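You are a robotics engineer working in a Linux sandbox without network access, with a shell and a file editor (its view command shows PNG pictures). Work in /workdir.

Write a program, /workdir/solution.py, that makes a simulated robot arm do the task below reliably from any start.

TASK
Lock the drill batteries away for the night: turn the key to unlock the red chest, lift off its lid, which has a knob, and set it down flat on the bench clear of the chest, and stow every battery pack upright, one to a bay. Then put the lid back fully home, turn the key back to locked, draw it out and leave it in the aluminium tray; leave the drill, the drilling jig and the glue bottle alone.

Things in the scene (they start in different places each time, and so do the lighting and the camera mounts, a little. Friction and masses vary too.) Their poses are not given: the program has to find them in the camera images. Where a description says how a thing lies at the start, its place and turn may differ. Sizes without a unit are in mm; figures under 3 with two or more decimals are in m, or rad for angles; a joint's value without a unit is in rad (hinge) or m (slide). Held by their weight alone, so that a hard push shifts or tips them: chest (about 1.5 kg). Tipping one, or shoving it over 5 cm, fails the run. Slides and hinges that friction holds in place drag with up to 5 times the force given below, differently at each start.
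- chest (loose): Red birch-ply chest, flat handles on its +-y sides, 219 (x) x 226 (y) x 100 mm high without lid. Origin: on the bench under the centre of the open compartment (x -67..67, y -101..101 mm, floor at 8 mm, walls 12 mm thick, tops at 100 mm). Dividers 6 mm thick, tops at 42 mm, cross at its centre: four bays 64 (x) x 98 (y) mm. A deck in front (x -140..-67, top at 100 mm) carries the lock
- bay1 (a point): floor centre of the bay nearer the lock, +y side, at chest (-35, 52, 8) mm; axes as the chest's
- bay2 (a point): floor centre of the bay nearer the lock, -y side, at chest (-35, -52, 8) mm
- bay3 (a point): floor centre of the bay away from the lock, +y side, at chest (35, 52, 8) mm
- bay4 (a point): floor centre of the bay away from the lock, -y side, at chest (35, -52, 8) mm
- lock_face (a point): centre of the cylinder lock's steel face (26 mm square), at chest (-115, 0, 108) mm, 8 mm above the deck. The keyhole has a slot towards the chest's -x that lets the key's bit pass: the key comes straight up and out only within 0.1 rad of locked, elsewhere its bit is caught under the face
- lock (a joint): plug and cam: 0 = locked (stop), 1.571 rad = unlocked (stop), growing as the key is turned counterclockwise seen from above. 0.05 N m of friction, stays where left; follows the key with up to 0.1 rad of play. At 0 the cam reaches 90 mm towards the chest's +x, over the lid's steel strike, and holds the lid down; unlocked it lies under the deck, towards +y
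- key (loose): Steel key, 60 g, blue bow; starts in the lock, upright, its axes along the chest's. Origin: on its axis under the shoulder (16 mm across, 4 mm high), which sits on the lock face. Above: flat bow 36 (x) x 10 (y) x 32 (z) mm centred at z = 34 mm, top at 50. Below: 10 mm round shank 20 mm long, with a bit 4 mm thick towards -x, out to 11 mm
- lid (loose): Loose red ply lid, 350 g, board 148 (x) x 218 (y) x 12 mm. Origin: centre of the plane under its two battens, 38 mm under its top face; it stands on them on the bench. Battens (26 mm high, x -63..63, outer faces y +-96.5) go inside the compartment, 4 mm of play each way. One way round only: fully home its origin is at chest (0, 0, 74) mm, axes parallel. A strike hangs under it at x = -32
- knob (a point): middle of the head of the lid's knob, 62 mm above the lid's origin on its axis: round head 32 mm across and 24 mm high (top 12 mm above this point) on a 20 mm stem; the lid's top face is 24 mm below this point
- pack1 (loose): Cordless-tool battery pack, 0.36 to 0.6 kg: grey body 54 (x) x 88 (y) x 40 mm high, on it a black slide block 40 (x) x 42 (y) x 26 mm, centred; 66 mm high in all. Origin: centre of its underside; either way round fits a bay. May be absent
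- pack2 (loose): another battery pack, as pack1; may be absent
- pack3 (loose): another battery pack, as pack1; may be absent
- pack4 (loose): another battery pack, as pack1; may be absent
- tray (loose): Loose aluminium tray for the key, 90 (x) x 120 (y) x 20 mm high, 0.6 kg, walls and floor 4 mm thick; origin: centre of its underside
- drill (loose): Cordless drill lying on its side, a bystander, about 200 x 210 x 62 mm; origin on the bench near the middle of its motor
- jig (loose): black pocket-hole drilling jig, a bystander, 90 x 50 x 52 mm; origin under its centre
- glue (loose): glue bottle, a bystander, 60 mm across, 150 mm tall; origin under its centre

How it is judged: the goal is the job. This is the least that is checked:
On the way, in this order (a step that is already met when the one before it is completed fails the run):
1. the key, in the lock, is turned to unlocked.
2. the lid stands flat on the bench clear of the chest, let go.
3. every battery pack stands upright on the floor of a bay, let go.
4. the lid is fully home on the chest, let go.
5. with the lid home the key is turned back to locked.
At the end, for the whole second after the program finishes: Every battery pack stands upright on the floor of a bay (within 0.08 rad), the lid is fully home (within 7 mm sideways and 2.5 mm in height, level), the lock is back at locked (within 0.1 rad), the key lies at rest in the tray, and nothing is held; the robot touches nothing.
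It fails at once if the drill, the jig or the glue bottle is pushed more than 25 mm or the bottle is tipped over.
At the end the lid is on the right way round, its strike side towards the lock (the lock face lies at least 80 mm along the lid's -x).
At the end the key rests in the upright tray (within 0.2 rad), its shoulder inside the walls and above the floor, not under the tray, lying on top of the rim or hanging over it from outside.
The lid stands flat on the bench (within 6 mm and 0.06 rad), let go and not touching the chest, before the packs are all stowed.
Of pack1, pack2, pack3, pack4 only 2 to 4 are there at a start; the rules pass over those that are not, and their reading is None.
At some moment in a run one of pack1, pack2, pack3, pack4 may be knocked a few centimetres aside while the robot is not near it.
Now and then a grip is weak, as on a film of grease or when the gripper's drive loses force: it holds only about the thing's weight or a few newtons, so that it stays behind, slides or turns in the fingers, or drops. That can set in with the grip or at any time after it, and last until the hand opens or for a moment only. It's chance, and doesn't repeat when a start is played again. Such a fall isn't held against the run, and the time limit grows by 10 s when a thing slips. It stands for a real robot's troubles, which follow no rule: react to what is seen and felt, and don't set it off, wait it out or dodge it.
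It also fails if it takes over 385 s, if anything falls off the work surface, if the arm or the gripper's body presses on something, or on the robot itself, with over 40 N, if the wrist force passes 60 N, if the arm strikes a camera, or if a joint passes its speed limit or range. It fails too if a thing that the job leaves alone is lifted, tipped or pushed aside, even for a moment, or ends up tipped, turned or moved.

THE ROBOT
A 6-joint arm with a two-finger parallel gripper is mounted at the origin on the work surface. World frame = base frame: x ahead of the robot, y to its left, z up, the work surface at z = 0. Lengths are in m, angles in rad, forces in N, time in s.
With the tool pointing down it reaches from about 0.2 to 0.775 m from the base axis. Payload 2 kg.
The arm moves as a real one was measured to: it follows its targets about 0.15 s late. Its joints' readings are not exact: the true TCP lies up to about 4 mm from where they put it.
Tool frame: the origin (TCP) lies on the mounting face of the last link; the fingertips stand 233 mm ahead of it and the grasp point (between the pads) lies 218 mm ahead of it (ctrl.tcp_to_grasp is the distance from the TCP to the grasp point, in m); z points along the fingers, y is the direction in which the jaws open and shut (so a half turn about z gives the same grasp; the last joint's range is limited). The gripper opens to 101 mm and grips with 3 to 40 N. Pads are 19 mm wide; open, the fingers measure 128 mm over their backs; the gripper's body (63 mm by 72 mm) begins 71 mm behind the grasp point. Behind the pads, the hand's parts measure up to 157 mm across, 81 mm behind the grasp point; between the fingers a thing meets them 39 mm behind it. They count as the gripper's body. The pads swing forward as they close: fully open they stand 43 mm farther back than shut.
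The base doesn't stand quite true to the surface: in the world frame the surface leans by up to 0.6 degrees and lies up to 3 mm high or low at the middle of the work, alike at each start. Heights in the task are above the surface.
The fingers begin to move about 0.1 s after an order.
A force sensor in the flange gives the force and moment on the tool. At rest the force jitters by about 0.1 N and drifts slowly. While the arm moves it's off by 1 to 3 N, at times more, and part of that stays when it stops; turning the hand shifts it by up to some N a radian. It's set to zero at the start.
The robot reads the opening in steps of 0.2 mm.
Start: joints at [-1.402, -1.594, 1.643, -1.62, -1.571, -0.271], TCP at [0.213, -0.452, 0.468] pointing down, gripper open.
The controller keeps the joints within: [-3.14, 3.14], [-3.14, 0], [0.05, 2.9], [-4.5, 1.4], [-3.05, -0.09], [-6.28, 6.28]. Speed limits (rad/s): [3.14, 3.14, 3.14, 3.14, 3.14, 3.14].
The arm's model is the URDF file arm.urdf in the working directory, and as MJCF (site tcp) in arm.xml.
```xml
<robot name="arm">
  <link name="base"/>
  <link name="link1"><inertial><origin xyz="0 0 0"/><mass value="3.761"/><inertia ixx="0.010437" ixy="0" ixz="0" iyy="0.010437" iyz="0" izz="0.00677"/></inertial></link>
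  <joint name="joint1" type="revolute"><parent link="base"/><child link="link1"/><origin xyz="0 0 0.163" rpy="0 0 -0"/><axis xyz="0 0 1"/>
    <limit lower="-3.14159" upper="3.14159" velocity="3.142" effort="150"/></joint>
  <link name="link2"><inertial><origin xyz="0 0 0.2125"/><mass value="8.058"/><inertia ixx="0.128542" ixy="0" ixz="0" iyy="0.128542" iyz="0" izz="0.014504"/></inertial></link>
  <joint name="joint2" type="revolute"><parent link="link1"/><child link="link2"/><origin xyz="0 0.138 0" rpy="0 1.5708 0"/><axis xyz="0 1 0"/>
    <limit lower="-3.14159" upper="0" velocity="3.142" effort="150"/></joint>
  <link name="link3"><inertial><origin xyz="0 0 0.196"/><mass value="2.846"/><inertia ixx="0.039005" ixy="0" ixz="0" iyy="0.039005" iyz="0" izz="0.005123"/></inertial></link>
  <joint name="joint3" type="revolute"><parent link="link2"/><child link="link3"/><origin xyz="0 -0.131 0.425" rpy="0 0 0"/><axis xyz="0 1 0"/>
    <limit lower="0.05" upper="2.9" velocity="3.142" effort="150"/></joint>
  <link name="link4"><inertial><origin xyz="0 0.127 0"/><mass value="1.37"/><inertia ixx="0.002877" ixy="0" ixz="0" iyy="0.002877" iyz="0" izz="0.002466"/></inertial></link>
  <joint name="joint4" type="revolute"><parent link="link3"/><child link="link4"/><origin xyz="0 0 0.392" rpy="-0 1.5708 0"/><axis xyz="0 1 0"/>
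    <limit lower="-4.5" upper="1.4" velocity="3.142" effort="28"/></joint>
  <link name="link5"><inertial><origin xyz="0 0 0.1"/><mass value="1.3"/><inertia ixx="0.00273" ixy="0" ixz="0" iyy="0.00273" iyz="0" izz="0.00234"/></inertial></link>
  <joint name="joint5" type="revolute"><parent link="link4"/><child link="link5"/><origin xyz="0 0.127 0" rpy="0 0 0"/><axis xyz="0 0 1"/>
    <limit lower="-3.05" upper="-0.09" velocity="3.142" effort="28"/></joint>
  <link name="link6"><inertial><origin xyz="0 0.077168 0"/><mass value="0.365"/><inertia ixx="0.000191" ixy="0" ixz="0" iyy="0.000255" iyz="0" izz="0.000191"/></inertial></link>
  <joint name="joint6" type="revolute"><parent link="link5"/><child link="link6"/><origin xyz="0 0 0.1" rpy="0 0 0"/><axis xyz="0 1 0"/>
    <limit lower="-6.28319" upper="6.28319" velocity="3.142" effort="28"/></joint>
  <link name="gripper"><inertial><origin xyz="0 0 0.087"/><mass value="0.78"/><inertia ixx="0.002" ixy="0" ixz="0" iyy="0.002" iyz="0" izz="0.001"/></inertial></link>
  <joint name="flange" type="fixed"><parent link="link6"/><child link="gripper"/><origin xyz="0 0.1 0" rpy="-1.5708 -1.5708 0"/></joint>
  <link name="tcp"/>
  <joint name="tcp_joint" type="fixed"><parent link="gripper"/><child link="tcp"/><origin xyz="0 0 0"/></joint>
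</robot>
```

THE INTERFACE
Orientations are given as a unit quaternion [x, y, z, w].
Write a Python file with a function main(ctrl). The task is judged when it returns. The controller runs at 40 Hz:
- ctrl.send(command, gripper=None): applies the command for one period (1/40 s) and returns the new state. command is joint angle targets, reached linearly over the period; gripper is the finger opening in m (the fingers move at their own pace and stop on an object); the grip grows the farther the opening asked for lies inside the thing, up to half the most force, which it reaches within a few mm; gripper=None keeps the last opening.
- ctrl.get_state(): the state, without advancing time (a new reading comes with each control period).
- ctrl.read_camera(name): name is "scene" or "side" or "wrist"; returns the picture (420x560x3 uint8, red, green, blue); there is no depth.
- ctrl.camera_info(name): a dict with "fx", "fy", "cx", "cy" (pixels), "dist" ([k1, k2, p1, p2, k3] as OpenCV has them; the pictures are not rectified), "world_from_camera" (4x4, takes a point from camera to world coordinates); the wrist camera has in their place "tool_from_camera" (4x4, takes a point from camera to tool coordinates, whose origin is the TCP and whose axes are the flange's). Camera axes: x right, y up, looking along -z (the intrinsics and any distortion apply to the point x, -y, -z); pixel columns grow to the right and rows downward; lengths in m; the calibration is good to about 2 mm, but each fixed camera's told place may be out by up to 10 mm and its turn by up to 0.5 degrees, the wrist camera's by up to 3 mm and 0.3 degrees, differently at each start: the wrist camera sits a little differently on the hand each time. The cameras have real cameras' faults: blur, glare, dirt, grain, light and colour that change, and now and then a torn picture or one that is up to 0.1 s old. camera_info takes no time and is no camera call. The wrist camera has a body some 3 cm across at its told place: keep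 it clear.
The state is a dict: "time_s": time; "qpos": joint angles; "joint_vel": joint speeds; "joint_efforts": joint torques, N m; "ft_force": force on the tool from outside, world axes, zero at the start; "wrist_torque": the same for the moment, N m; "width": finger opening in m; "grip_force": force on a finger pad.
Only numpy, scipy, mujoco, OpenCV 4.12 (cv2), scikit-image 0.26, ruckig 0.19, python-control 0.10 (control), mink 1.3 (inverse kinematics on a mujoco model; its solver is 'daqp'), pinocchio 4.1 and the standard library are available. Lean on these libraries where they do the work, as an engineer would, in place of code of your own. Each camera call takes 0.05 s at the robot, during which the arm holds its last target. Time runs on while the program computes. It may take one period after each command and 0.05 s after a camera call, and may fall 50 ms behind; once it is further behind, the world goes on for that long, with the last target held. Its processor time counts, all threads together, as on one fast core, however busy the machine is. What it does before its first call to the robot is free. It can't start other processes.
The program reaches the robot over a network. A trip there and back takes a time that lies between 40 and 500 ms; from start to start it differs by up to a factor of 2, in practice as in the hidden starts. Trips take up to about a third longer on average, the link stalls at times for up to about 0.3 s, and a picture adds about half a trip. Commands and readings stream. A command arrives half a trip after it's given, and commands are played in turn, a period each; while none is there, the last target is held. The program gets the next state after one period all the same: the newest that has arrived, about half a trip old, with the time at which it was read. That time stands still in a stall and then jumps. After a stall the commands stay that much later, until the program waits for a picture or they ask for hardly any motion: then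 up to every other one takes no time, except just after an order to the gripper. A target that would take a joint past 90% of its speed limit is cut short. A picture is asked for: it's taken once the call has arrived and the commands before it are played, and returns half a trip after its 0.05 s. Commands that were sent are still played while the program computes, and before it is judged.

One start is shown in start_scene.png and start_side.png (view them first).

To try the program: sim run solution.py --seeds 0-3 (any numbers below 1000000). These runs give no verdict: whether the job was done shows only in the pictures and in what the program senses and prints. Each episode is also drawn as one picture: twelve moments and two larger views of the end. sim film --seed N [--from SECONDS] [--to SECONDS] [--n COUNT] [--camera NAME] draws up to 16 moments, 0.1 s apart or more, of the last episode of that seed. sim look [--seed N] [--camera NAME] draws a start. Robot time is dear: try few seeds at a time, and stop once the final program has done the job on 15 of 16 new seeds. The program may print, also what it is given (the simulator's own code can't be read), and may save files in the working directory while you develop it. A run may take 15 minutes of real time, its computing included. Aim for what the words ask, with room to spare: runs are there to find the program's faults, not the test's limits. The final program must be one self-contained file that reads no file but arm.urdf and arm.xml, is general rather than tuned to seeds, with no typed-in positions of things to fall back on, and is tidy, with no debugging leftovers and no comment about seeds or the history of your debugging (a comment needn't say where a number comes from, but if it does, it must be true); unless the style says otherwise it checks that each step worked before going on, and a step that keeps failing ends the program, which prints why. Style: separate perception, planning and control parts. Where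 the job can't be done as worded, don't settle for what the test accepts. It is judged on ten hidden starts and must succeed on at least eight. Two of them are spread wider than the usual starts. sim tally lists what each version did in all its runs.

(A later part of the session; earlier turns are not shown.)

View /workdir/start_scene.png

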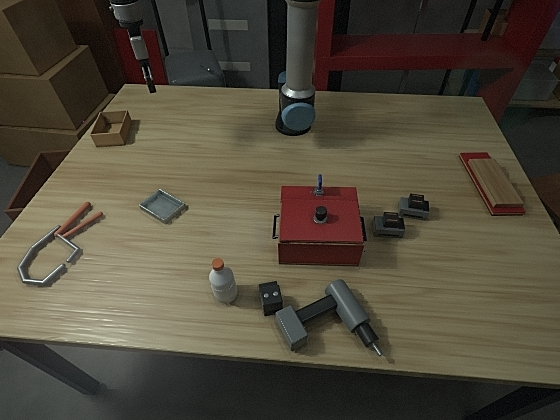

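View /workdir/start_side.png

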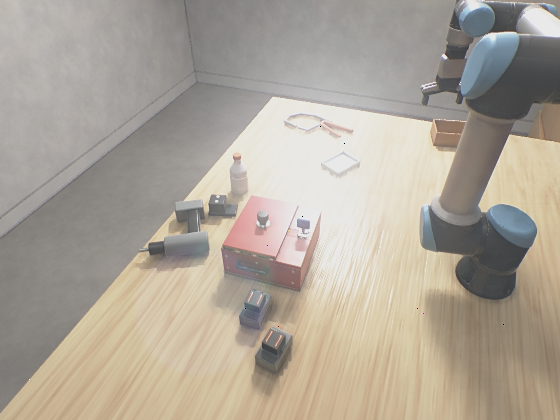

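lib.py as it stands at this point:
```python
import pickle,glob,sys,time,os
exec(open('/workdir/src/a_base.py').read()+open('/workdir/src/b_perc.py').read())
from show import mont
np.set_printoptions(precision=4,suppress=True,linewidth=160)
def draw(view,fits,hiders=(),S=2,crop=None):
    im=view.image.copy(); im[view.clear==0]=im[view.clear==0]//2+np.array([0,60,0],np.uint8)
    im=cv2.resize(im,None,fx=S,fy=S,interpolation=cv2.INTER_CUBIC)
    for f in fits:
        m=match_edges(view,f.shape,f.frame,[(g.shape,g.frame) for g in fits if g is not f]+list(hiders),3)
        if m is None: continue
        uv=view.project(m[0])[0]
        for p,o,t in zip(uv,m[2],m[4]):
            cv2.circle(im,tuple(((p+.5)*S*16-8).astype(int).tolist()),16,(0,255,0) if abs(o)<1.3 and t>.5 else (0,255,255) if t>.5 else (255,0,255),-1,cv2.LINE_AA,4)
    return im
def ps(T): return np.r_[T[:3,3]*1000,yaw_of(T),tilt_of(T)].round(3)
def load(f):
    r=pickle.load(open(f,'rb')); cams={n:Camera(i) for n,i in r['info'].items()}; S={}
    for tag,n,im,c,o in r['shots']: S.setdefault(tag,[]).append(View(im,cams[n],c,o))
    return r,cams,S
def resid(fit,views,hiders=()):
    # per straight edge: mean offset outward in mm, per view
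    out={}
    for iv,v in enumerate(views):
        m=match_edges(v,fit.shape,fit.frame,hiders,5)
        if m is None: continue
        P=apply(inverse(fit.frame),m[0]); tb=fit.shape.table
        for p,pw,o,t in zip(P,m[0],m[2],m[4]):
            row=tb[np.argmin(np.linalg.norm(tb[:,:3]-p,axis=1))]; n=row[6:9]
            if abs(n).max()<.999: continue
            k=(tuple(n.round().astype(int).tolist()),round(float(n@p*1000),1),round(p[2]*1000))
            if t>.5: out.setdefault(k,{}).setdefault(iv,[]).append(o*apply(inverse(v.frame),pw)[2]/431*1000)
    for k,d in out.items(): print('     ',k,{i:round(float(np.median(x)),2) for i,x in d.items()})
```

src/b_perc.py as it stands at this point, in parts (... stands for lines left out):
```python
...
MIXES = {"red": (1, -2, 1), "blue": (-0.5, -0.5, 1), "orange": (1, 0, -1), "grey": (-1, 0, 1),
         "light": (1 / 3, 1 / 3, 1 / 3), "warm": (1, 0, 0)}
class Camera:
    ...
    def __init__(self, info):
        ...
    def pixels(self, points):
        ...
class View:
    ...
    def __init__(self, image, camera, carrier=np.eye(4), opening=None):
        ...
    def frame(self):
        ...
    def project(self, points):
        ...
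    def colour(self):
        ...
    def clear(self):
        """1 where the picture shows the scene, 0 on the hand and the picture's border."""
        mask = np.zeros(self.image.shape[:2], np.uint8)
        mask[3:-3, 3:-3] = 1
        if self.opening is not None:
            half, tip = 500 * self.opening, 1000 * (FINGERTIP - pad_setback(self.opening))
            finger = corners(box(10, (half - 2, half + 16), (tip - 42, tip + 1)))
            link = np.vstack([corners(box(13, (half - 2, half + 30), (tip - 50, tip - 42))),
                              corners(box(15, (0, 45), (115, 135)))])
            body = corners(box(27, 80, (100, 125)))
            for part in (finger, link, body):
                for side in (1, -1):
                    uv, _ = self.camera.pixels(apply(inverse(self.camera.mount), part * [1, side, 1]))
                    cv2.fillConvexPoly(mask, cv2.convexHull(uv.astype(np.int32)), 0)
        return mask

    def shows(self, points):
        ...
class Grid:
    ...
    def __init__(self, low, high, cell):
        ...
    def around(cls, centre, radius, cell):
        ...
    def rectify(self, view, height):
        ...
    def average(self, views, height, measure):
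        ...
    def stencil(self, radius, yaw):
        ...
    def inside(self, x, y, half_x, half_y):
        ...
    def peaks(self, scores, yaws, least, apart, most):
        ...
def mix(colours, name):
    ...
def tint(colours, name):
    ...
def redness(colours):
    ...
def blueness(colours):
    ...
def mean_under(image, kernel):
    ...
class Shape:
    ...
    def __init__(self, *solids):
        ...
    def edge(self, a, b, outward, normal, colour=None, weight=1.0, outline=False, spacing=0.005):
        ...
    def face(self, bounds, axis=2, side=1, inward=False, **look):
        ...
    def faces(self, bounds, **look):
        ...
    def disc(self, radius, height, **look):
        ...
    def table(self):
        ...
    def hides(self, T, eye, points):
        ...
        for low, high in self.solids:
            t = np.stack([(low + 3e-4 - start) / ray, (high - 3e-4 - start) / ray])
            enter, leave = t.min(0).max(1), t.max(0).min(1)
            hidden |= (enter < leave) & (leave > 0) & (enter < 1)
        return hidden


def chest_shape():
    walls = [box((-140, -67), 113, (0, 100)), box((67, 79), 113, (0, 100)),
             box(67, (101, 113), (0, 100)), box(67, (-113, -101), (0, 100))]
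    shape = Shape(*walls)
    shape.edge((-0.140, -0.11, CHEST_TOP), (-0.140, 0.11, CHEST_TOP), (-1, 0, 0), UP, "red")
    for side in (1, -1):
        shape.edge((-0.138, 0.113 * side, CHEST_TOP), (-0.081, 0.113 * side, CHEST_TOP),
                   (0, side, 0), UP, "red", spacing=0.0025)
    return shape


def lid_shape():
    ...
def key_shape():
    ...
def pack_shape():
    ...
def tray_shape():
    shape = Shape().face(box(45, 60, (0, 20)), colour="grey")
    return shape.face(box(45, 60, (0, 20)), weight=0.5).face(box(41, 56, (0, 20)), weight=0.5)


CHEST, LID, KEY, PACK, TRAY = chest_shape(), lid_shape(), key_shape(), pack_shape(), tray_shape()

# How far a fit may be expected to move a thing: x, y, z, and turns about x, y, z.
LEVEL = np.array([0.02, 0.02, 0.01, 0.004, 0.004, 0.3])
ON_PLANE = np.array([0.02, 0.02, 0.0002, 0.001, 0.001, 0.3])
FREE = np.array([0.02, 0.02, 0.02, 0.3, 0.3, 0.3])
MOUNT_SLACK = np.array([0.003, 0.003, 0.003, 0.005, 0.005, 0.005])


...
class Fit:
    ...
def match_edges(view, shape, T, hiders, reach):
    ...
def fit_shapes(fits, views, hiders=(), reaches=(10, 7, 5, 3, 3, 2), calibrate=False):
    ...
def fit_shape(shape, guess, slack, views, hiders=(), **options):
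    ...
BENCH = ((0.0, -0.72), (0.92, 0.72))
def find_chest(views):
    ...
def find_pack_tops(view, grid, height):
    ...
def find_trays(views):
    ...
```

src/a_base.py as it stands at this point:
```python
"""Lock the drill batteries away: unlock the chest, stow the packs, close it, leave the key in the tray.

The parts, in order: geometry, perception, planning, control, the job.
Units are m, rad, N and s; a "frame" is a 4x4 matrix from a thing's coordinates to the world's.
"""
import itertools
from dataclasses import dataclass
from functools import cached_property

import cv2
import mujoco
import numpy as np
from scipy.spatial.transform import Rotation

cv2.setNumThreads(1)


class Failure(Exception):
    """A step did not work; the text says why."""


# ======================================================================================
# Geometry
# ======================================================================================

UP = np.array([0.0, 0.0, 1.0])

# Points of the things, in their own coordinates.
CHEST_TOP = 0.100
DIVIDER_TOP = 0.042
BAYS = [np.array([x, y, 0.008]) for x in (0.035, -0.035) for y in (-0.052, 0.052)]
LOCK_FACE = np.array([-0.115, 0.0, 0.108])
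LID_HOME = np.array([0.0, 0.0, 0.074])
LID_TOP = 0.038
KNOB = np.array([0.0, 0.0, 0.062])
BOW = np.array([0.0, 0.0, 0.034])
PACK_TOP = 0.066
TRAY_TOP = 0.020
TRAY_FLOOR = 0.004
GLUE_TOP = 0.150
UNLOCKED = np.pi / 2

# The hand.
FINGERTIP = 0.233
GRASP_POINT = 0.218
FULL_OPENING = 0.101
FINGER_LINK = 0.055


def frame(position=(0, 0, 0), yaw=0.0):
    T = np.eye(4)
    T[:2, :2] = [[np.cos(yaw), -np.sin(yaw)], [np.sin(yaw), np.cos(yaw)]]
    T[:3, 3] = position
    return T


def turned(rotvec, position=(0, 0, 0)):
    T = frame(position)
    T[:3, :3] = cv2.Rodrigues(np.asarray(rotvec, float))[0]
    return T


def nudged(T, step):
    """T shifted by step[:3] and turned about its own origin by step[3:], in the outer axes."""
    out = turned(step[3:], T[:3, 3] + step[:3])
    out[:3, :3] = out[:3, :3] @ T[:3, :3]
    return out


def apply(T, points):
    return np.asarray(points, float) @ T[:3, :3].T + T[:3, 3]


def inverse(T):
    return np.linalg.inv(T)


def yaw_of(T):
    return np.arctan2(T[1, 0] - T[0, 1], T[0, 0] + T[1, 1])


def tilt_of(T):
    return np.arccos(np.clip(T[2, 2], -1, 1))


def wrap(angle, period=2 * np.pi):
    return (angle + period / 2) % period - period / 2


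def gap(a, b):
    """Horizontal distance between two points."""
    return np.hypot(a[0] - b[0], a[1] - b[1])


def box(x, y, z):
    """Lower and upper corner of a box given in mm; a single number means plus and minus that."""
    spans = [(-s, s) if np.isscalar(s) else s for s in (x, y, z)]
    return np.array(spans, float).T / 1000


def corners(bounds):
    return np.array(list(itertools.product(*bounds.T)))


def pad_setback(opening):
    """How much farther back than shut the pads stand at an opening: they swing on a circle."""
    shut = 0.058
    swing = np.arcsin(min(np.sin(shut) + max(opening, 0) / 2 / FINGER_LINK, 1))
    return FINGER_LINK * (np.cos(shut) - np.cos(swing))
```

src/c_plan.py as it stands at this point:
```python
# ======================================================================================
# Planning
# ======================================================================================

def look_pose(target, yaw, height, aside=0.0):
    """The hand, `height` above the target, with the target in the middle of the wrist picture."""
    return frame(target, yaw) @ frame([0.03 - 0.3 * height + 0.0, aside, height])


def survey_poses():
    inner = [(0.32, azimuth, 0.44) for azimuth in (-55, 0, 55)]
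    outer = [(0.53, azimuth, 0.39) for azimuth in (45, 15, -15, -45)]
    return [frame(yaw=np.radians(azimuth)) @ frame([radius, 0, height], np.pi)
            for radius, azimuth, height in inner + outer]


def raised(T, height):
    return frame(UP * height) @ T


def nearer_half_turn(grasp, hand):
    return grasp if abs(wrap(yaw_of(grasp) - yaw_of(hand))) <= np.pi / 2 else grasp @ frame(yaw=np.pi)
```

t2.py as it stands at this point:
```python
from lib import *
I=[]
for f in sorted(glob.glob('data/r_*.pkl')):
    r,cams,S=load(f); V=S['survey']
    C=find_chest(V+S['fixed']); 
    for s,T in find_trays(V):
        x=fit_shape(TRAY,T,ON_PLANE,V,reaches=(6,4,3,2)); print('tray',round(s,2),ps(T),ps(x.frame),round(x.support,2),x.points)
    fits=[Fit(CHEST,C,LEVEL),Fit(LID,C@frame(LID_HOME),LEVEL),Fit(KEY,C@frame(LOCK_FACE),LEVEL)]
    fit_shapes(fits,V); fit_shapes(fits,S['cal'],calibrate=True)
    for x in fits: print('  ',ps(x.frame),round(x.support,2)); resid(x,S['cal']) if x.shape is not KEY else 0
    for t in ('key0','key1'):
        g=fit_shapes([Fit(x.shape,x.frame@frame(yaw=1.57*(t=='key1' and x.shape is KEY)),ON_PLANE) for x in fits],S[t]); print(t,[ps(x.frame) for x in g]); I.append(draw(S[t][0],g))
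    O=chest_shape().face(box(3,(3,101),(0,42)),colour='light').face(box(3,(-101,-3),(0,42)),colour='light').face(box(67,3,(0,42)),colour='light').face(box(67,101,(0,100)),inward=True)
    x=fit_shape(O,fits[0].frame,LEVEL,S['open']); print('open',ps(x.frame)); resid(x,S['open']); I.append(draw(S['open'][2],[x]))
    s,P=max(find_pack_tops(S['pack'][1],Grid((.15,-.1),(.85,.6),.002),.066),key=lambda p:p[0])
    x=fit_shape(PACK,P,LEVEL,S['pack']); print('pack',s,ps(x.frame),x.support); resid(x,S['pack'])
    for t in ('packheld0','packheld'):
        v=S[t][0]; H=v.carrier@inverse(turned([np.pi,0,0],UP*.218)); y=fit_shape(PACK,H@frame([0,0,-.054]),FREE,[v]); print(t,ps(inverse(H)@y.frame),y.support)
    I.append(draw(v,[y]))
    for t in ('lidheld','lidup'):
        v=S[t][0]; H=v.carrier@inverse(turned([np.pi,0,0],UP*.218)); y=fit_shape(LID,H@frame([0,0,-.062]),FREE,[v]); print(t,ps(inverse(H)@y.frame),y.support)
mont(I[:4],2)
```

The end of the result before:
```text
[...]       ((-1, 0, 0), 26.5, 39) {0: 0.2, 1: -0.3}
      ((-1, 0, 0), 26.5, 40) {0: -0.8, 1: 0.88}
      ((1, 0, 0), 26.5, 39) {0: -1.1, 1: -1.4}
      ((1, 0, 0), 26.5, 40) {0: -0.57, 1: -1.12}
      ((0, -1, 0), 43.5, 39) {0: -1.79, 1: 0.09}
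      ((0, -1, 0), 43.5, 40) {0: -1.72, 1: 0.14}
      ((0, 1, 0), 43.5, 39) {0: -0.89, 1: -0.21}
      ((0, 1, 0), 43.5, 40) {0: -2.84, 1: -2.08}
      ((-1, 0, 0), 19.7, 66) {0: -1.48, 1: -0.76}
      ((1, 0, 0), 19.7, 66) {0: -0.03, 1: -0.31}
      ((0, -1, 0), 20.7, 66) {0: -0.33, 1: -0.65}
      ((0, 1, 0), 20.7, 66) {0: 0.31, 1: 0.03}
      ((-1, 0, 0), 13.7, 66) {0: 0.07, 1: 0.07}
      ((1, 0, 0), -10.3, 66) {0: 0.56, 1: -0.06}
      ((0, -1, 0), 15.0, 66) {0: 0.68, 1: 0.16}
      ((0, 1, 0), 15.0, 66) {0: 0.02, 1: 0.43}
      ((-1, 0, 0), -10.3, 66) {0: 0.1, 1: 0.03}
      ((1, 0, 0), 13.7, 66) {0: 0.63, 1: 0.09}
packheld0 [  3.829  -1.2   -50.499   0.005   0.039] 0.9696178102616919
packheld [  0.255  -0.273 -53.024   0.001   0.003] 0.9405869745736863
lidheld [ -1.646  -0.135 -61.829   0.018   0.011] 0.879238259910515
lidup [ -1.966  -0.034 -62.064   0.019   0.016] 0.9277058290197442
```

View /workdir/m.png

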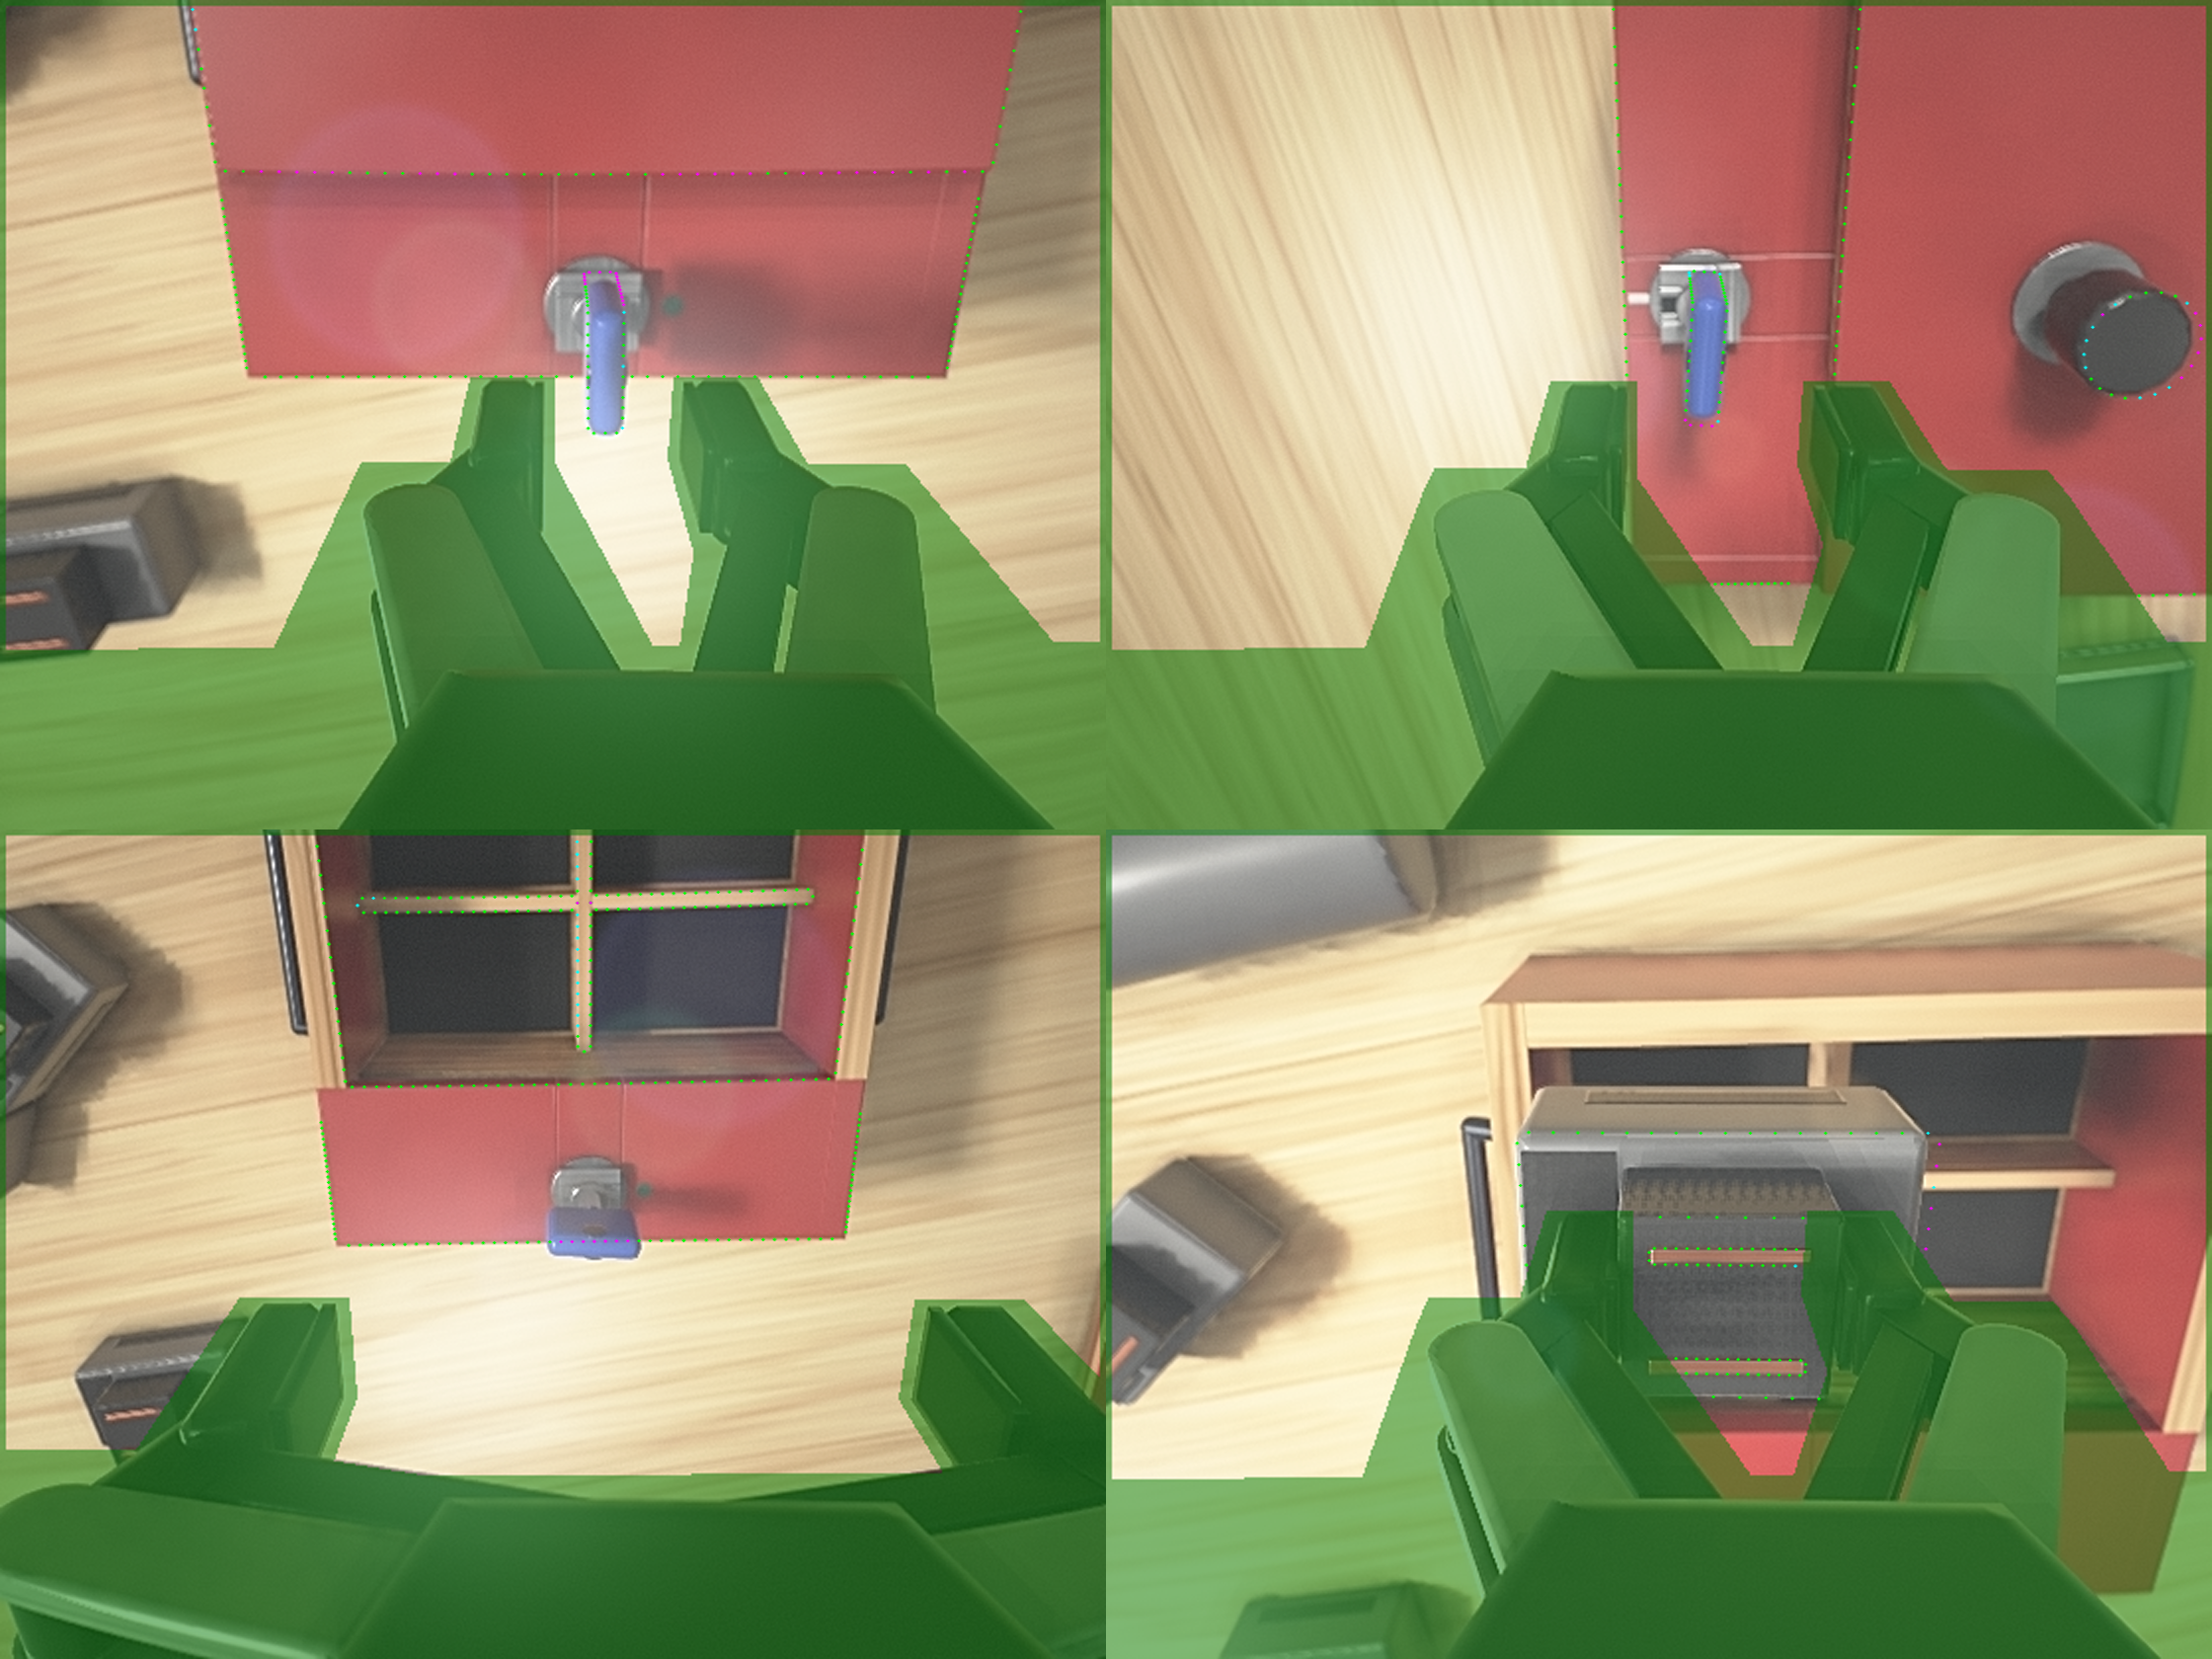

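```bash
cd /workdir; python - <<'E'
s=open('src/b_perc.py').read()
a=s.index('def chest_shape'); b=s.index('# How far a fit may')
s=s[:a]+'''def chest_shape(lid_off):
    shape = Shape(box((-140, -67), 113, (0, 100)), box((67, 79), 113, (0, 100)),
                  box(67, (101, 113), (0, 100)), box(67, (-113, -101), (0, 100)),
                  box(79, 113, (0, 8)), box(67, 3, (0, 42)), box(3, 101, (0, 42)))
    shape.edge((-0.140, -0.11, CHEST_TOP), (-0.140, 0.11, CHEST_TOP), (-1, 0, 0), UP, "red")
    for side in (1, -1):
        shape.edge((-0.138, 0.113 * side, CHEST_TOP), (-0.075, 0.113 * side, CHEST_TOP),
                   (0, side, 0), UP, "red", spacing=0.0025)
    if lid_off:
        shape.face(box(67, 101, (0, 100)), inward=True)
        shape.face(box(67, 3.4, (0, 42)), colour="light", weight=0.4)
        shape.face(box(3.4, 101, (0, 42)), colour="light", weight=0.4)
    return shape


def lid_shape():
    board = box((-72, 76), 109, (26, 38))
    shape = Shape(board, box(11, 11, (38, 74)), box(63, (84, 96.5), (0, 26)), box(63, (-96.5, -84), (0, 26)))
    return shape.face(board, colour="red").disc(0.0155, 0.074, weight=0.5)


def key_shape():
    bow, shank = box(18, 5, (18, 50)), box(5, 5, (-20, 18))
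    return Shape(bow, shank).faces(box(17.5, 4.7, (18.5, 49.5)), colour="blue", outline=True, spacing=0.003)


def pack_shape():
    shape = Shape(box(26, 43, (1, 39)), box(19.7, 20.7, (39, 65.7)))
    shape.faces(box(26.3, 43.3, (0.7, 39.3)), outline=True, weight=0.5)
    shape.faces(box(19.7, 20.7, (39.5, 65.7)), outline=True, weight=0.5)
    for x in (-12, 12):
        shape.face(box((x - 1.8, x + 1.8), 15.3, (66, 66.5)), colour="orange", spacing=0.002)
    return shape


def tray_shape():
    shape = Shape(box(45, 60, (0, 4)), box(45, (56, 60), (0, 20)), box(45, (-60, -56), (0, 20)),
                  box((41, 45), 60, (0, 20)), box((-45, -41), 60, (0, 20)))
    shape.face(box(45, 60, (0, 20)), colour="grey")
    return shape.face(box(45, 60, (0, 20)), weight=0.5).face(box(41, 56, (0, 20)), weight=0.5)


SHUT_CHEST, OPEN_CHEST = chest_shape(False), chest_shape(True)
LID, KEY, PACK, TRAY = lid_shape(), key_shape(), pack_shape(), tray_shape()

'''+s[b:]
s=s.replace('''box(13, (half - 2, half + 30), (tip - 50, tip - 42))''','''box(13, (half + 1, half + 30), (tip - 50, tip - 42))''').replace('box(15, (0, 45), (115, 135))','box(15, (3, 45), (115, 135))')
s=s.replace('box(10, (half - 2, half + 16), (tip - 42, tip + 1))','box(10, (half - 1, half + 16), (tip - 42, tip + 1))')
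s+='''def find_tray(views, height):
    fits = [fit_shape(TRAY, raised(guess, height), ON_PLANE, views, reaches=(6, 4, 3, 2))
            for _, guess in find_trays(views)]
    best = max(fits, key=lambda fit: fit.support, default=None)
    if best is None or best.support < 0.4:
        raise Failure("the tray is not to be seen")
    return best.frame


def find_packs(views, height):
    """Frames of the upright packs on the bench, best seen first."""
    fits = []
    for view in views:
        eye, axis = view.frame[:3, 3], view.frame[:3, 2]
        grid = Grid.around(eye - axis * eye[2] / axis[2], 0.62 * eye[2], 0.002)
        for _, guess in find_pack_tops(view, grid, height + PACK_TOP):
            fits.append(fit_shape(PACK, guess, ON_PLANE, [view], reaches=(4, 3, 2)))
    packs = []
    for fit in sorted(fits, key=lambda fit: -fit.support * fit.points):
        if fit.support > 0.5 and all(gap(fit.frame[:, 3], other[:, 3]) > 0.045 for other in packs):
            packs.append(fit.frame)
    return packs


def find_glue(views):
    """The glue bottle by its orange cap above a pale body, or None."""
    def cap(colours):
        return np.clip((tint(colours, "orange") - 0.6) / 0.3, 0, 1) * (colours[..., 1] > 1.2 * colours[..., 2])

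    grid = Grid(*BENCH, 0.005)
    orange, _ = grid.average(views, GLUE_TOP - 0.008, cap)
    grey, seen = grid.average(views, 0.06, lambda colours: tint(colours, "grey"))
    pale = np.clip(1 - grey / min(np.median(grey[seen]), -0.05), 0, 1) * seen
    score = cv2.blur(orange, (4, 4)) * cv2.blur(pale.astype(np.float32), (7, 7))
    found = grid.peaks([score], [0.0], 0.08, 0.1, 1)
    return frame([*found[0][1], 0]) if found else None


def find_bare_bench(views, height):
    """A grid, and for each cell the distance to the nearest one that does not look like wood."""
    grid = Grid(*BENCH, 0.005)
    unlike, count = 0.0, 0
    for view in views:
        colours, seen = grid.rectify(view, height + 0.01)
        if not seen.any():
            continue
        wood = np.median(colours[seen], 0)
        dark = mix(colours, "light") < 0.33 * mix(wood, "light")
        grey = (tint(colours, "orange") < 0.45 * tint(wood, "orange")) & (colours.max(-1) < 240)
        unlike, count = unlike + (dark | grey | (redness(colours) > 0.8)) * seen, count + seen
    taken = cv2.medianBlur(((unlike > 0.5 * count) | (count == 0)).astype(np.uint8), 5)
    return grid, cv2.distanceTransform(1 - taken, cv2.DIST_L2, 5) * grid.cell


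'''
open('src/b_perc.py','w').write(s)
s=open('src/a_base.py').read()
s=s.replace('''def apply(''','''def raised(T, height):
    return frame(UP * height) @ T


def levelled(T):
    return frame(T[:3, 3], yaw_of(T))


def apply(''')
open('src/a_base.py','w').write(s)
E
cat > t3.py <<'E'
from lib import *
I=[]
for f in sorted(glob.glob('data/r_*.pkl')):
    r,cams,S=load(f); V=S['survey']
    C=find_chest(V+S['fixed']); 
    fits=[Fit(SHUT_CHEST,C,LEVEL),Fit(LID,C@frame(LID_HOME),LEVEL)]
    fit_shapes(fits,V); fit_shapes(fits,S['cal'],calibrate=True); C=fits[0].frame
    print(ps(C),ps(inverse(C)@fits[1].frame),[x.support for x in fits])
    print('key',ps(inverse(C)@fit_shape(KEY,C@frame(LOCK_FACE),ON_PLANE,S['cal']).frame))
    t=time.time(); print(ps(find_tray(V,0)),time.time()-t)
    t=time.time(); print([ps(p) for p in find_packs(V,0)],time.time()-t)
    t=time.time(); print('glue',ps(find_glue(V+S['fixed'])),time.time()-t)
    g,d=find_bare_bench(V+S['fixed'],0); I.append(cv2.resize(cv2.cvtColor(np.clip(d*1500+(d>0)*60,0,255).astype(np.uint8),cv2.COLOR_GRAY2RGB),None,fx=3,fy=3))
    I.append(cv2.resize(np.dstack([g.average(V,.01,lambda c:c[...,k])[0] for k in range(3)]).astype(np.uint8),None,fx=3,fy=3))
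    s,P=max(find_pack_tops(S['pack'][1],Grid((.15,-.1),(.85,.6),.002),.066),key=lambda p:p[0])
    x=fit_shape(PACK,P,LEVEL,S['pack']); print('pack',s,ps(x.frame),x.support)
    TH=turned([np.pi,0,0],UP*.218)
    for t in ('packheld0','packheld'):
        v=S[t][0]; v.carrier=TH; y=fit_shape(PACK,frame([0,0,-.054]),np.array([.01,.001,.01,.005,.3,.005]),[v]); print(t,ps(y.frame),y.support)
    for t in ('lidheld','lidup'):
        v=S[t][0]; v.carrier=TH; y=fit_shape(LID,frame([0,0,-.062],np.pi),np.array([.01,.001,.01,.005,.3,.3]),[v]); print(t,ps(y.frame),y.support)
    tr=r['tr']; t0=[m[0] for m in r['marks'] if m[1]=='gripped'][0]
    print(np.round(tr[(tr[:,0]>t0+1)&(tr[:,0]<t0+11)][::12][:,[14,6]].T,2))
mont(I,4)
E
python t3.py
```

View /workdir/m.png

```text
[585.397  39.802  -0.219  -0.206   0.001] [ 0.194 -0.392 73.774 -0.003  0.002] [np.float64(0.9642371366129332), np.float64(0.9199018128404495)]
key [-110.24    -0.008  107.997    0.038    0.   ]
[ 630.3   -263.169   -0.05    -0.048    0.   ] 0.3490581512451172
[array([545.498, 391.139,  -0.003,   2.55 ,   0.   ]), array([372.397, 320.164,  -0.003,  -0.059,   0.   ]), array([620.489, 280.969,  -0.002,   0.6  ,   0.   ])] 2.087817668914795
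glue [ 755. -125.    0.    0.    0.] 0.08341836929321289
pack 0.7988978028297424 [543.308 391.883  -0.413   2.569   0.001] 0.8904459024784064
packheld0 [  0.212   0.061 -53.311  -0.      0.014] 0.9018910490467125
packheld [  0.083   0.076 -53.549  -0.001   0.016] 0.8153846153846154
lidheld [  0.131  -0.101 -60.929  -3.121   0.01 ] 0.9387942882602021
lidup [  0.137  -0.131 -60.898  -3.127   0.002] 0.8738593948041669
[[ 0.06  0.06  0.03 -0.07 -0.21 -0.46 -0.72 -0.98 -1.2  -1.32 -1.41 -1.44 -1.44 -1.44 -1.44 -1.44 -1.44 -1.44 -1.46 -1.5  -1.55 -1.61 -1.66 -1.69 -1.69 -1.69
  -1.69 -1.69 -1.69 -1.69 -1.61 -1.52 -1.51 -1.51]
 [-0.01 -0.03 -0.02 -0.01 -0.24 -0.23 -0.24 -0.23 -0.23 -0.23 -0.22 -0.21 -0.22 -0.22 -0.22 -0.22 -0.23 -0.23 -0.21 -0.22 -0.22 -0.21 -0.2  -0.2  -0.21 -0.21
  -0.2  -0.22 -0.22 -0.22 -0.07 -0.    0.   -0.  ]]
[561.107 124.457  -0.325  -0.112   0.002] [-0.273 -0.38  72.923 -0.     0.001] [np.float64(0.9748200712753996), np.float64(0.8337388867178116)]
key [-115.    0.  108.   -0.    0.]
[ 546.32  -332.518   -0.027    2.991    0.   ] 0.3410978317260742
[array([411.035, 446.744,  -0.   ,   2.784,   0.   ]), array([426.633, 338.591,  -0.004,   0.651,   0.   ]), array([520.179, 462.952,  -0.003,   2.83 ,   0.   ]), array([611.592, 379.134,  -0.002,   0.769,   0.   ])] 2.1544651985168457
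glue [ 770. -110.    0.    0.    0.] 0.10123634338378906
pack 0.8376142978668213 [409.164 447.082  -2.348   2.785   0.001] 0.8741927416279375
packheld0 [  0.11    0.015 -53.874   0.      0.005] 0.9502875510276063
packheld [  0.214  -0.031 -53.922  -0.      0.008] 0.9739059380464526
lidheld [  0.384  -0.264 -61.88   -3.125   0.005] 0.8609083620846963
lidup [  0.134  -0.28  -62.033  -3.124   0.007] 0.8999923231453929
[[ 0.12  0.12  0.09 -0.   -0.18 -0.38 -0.64 -0.91 -1.15 -1.29 -1.35 -1.38 -1.38 -1.38 -1.38 -1.38 -1.38 -1.39 -1.41 -1.45 -1.49 -1.56 -1.61 -1.63 -1.63 -1.63
  -1.63 -1.63 -1.63 -1.63 -1.53 -1.46 -1.45 -1.45]
 [ 0.07  0.08  0.06  0.06 -0.09 -0.07 -0.05 -0.06 -0.04 -0.05 -0.04 -0.04 -0.04 -0.04 -0.04 -0.05 -0.04 -0.04 -0.04 -0.05 -0.04 -0.04 -0.06 -0.05 -0.06 -0.06
  -0.05 -0.06 -0.05 -0.04  0.08  0.13  0.15  0.15]]
```

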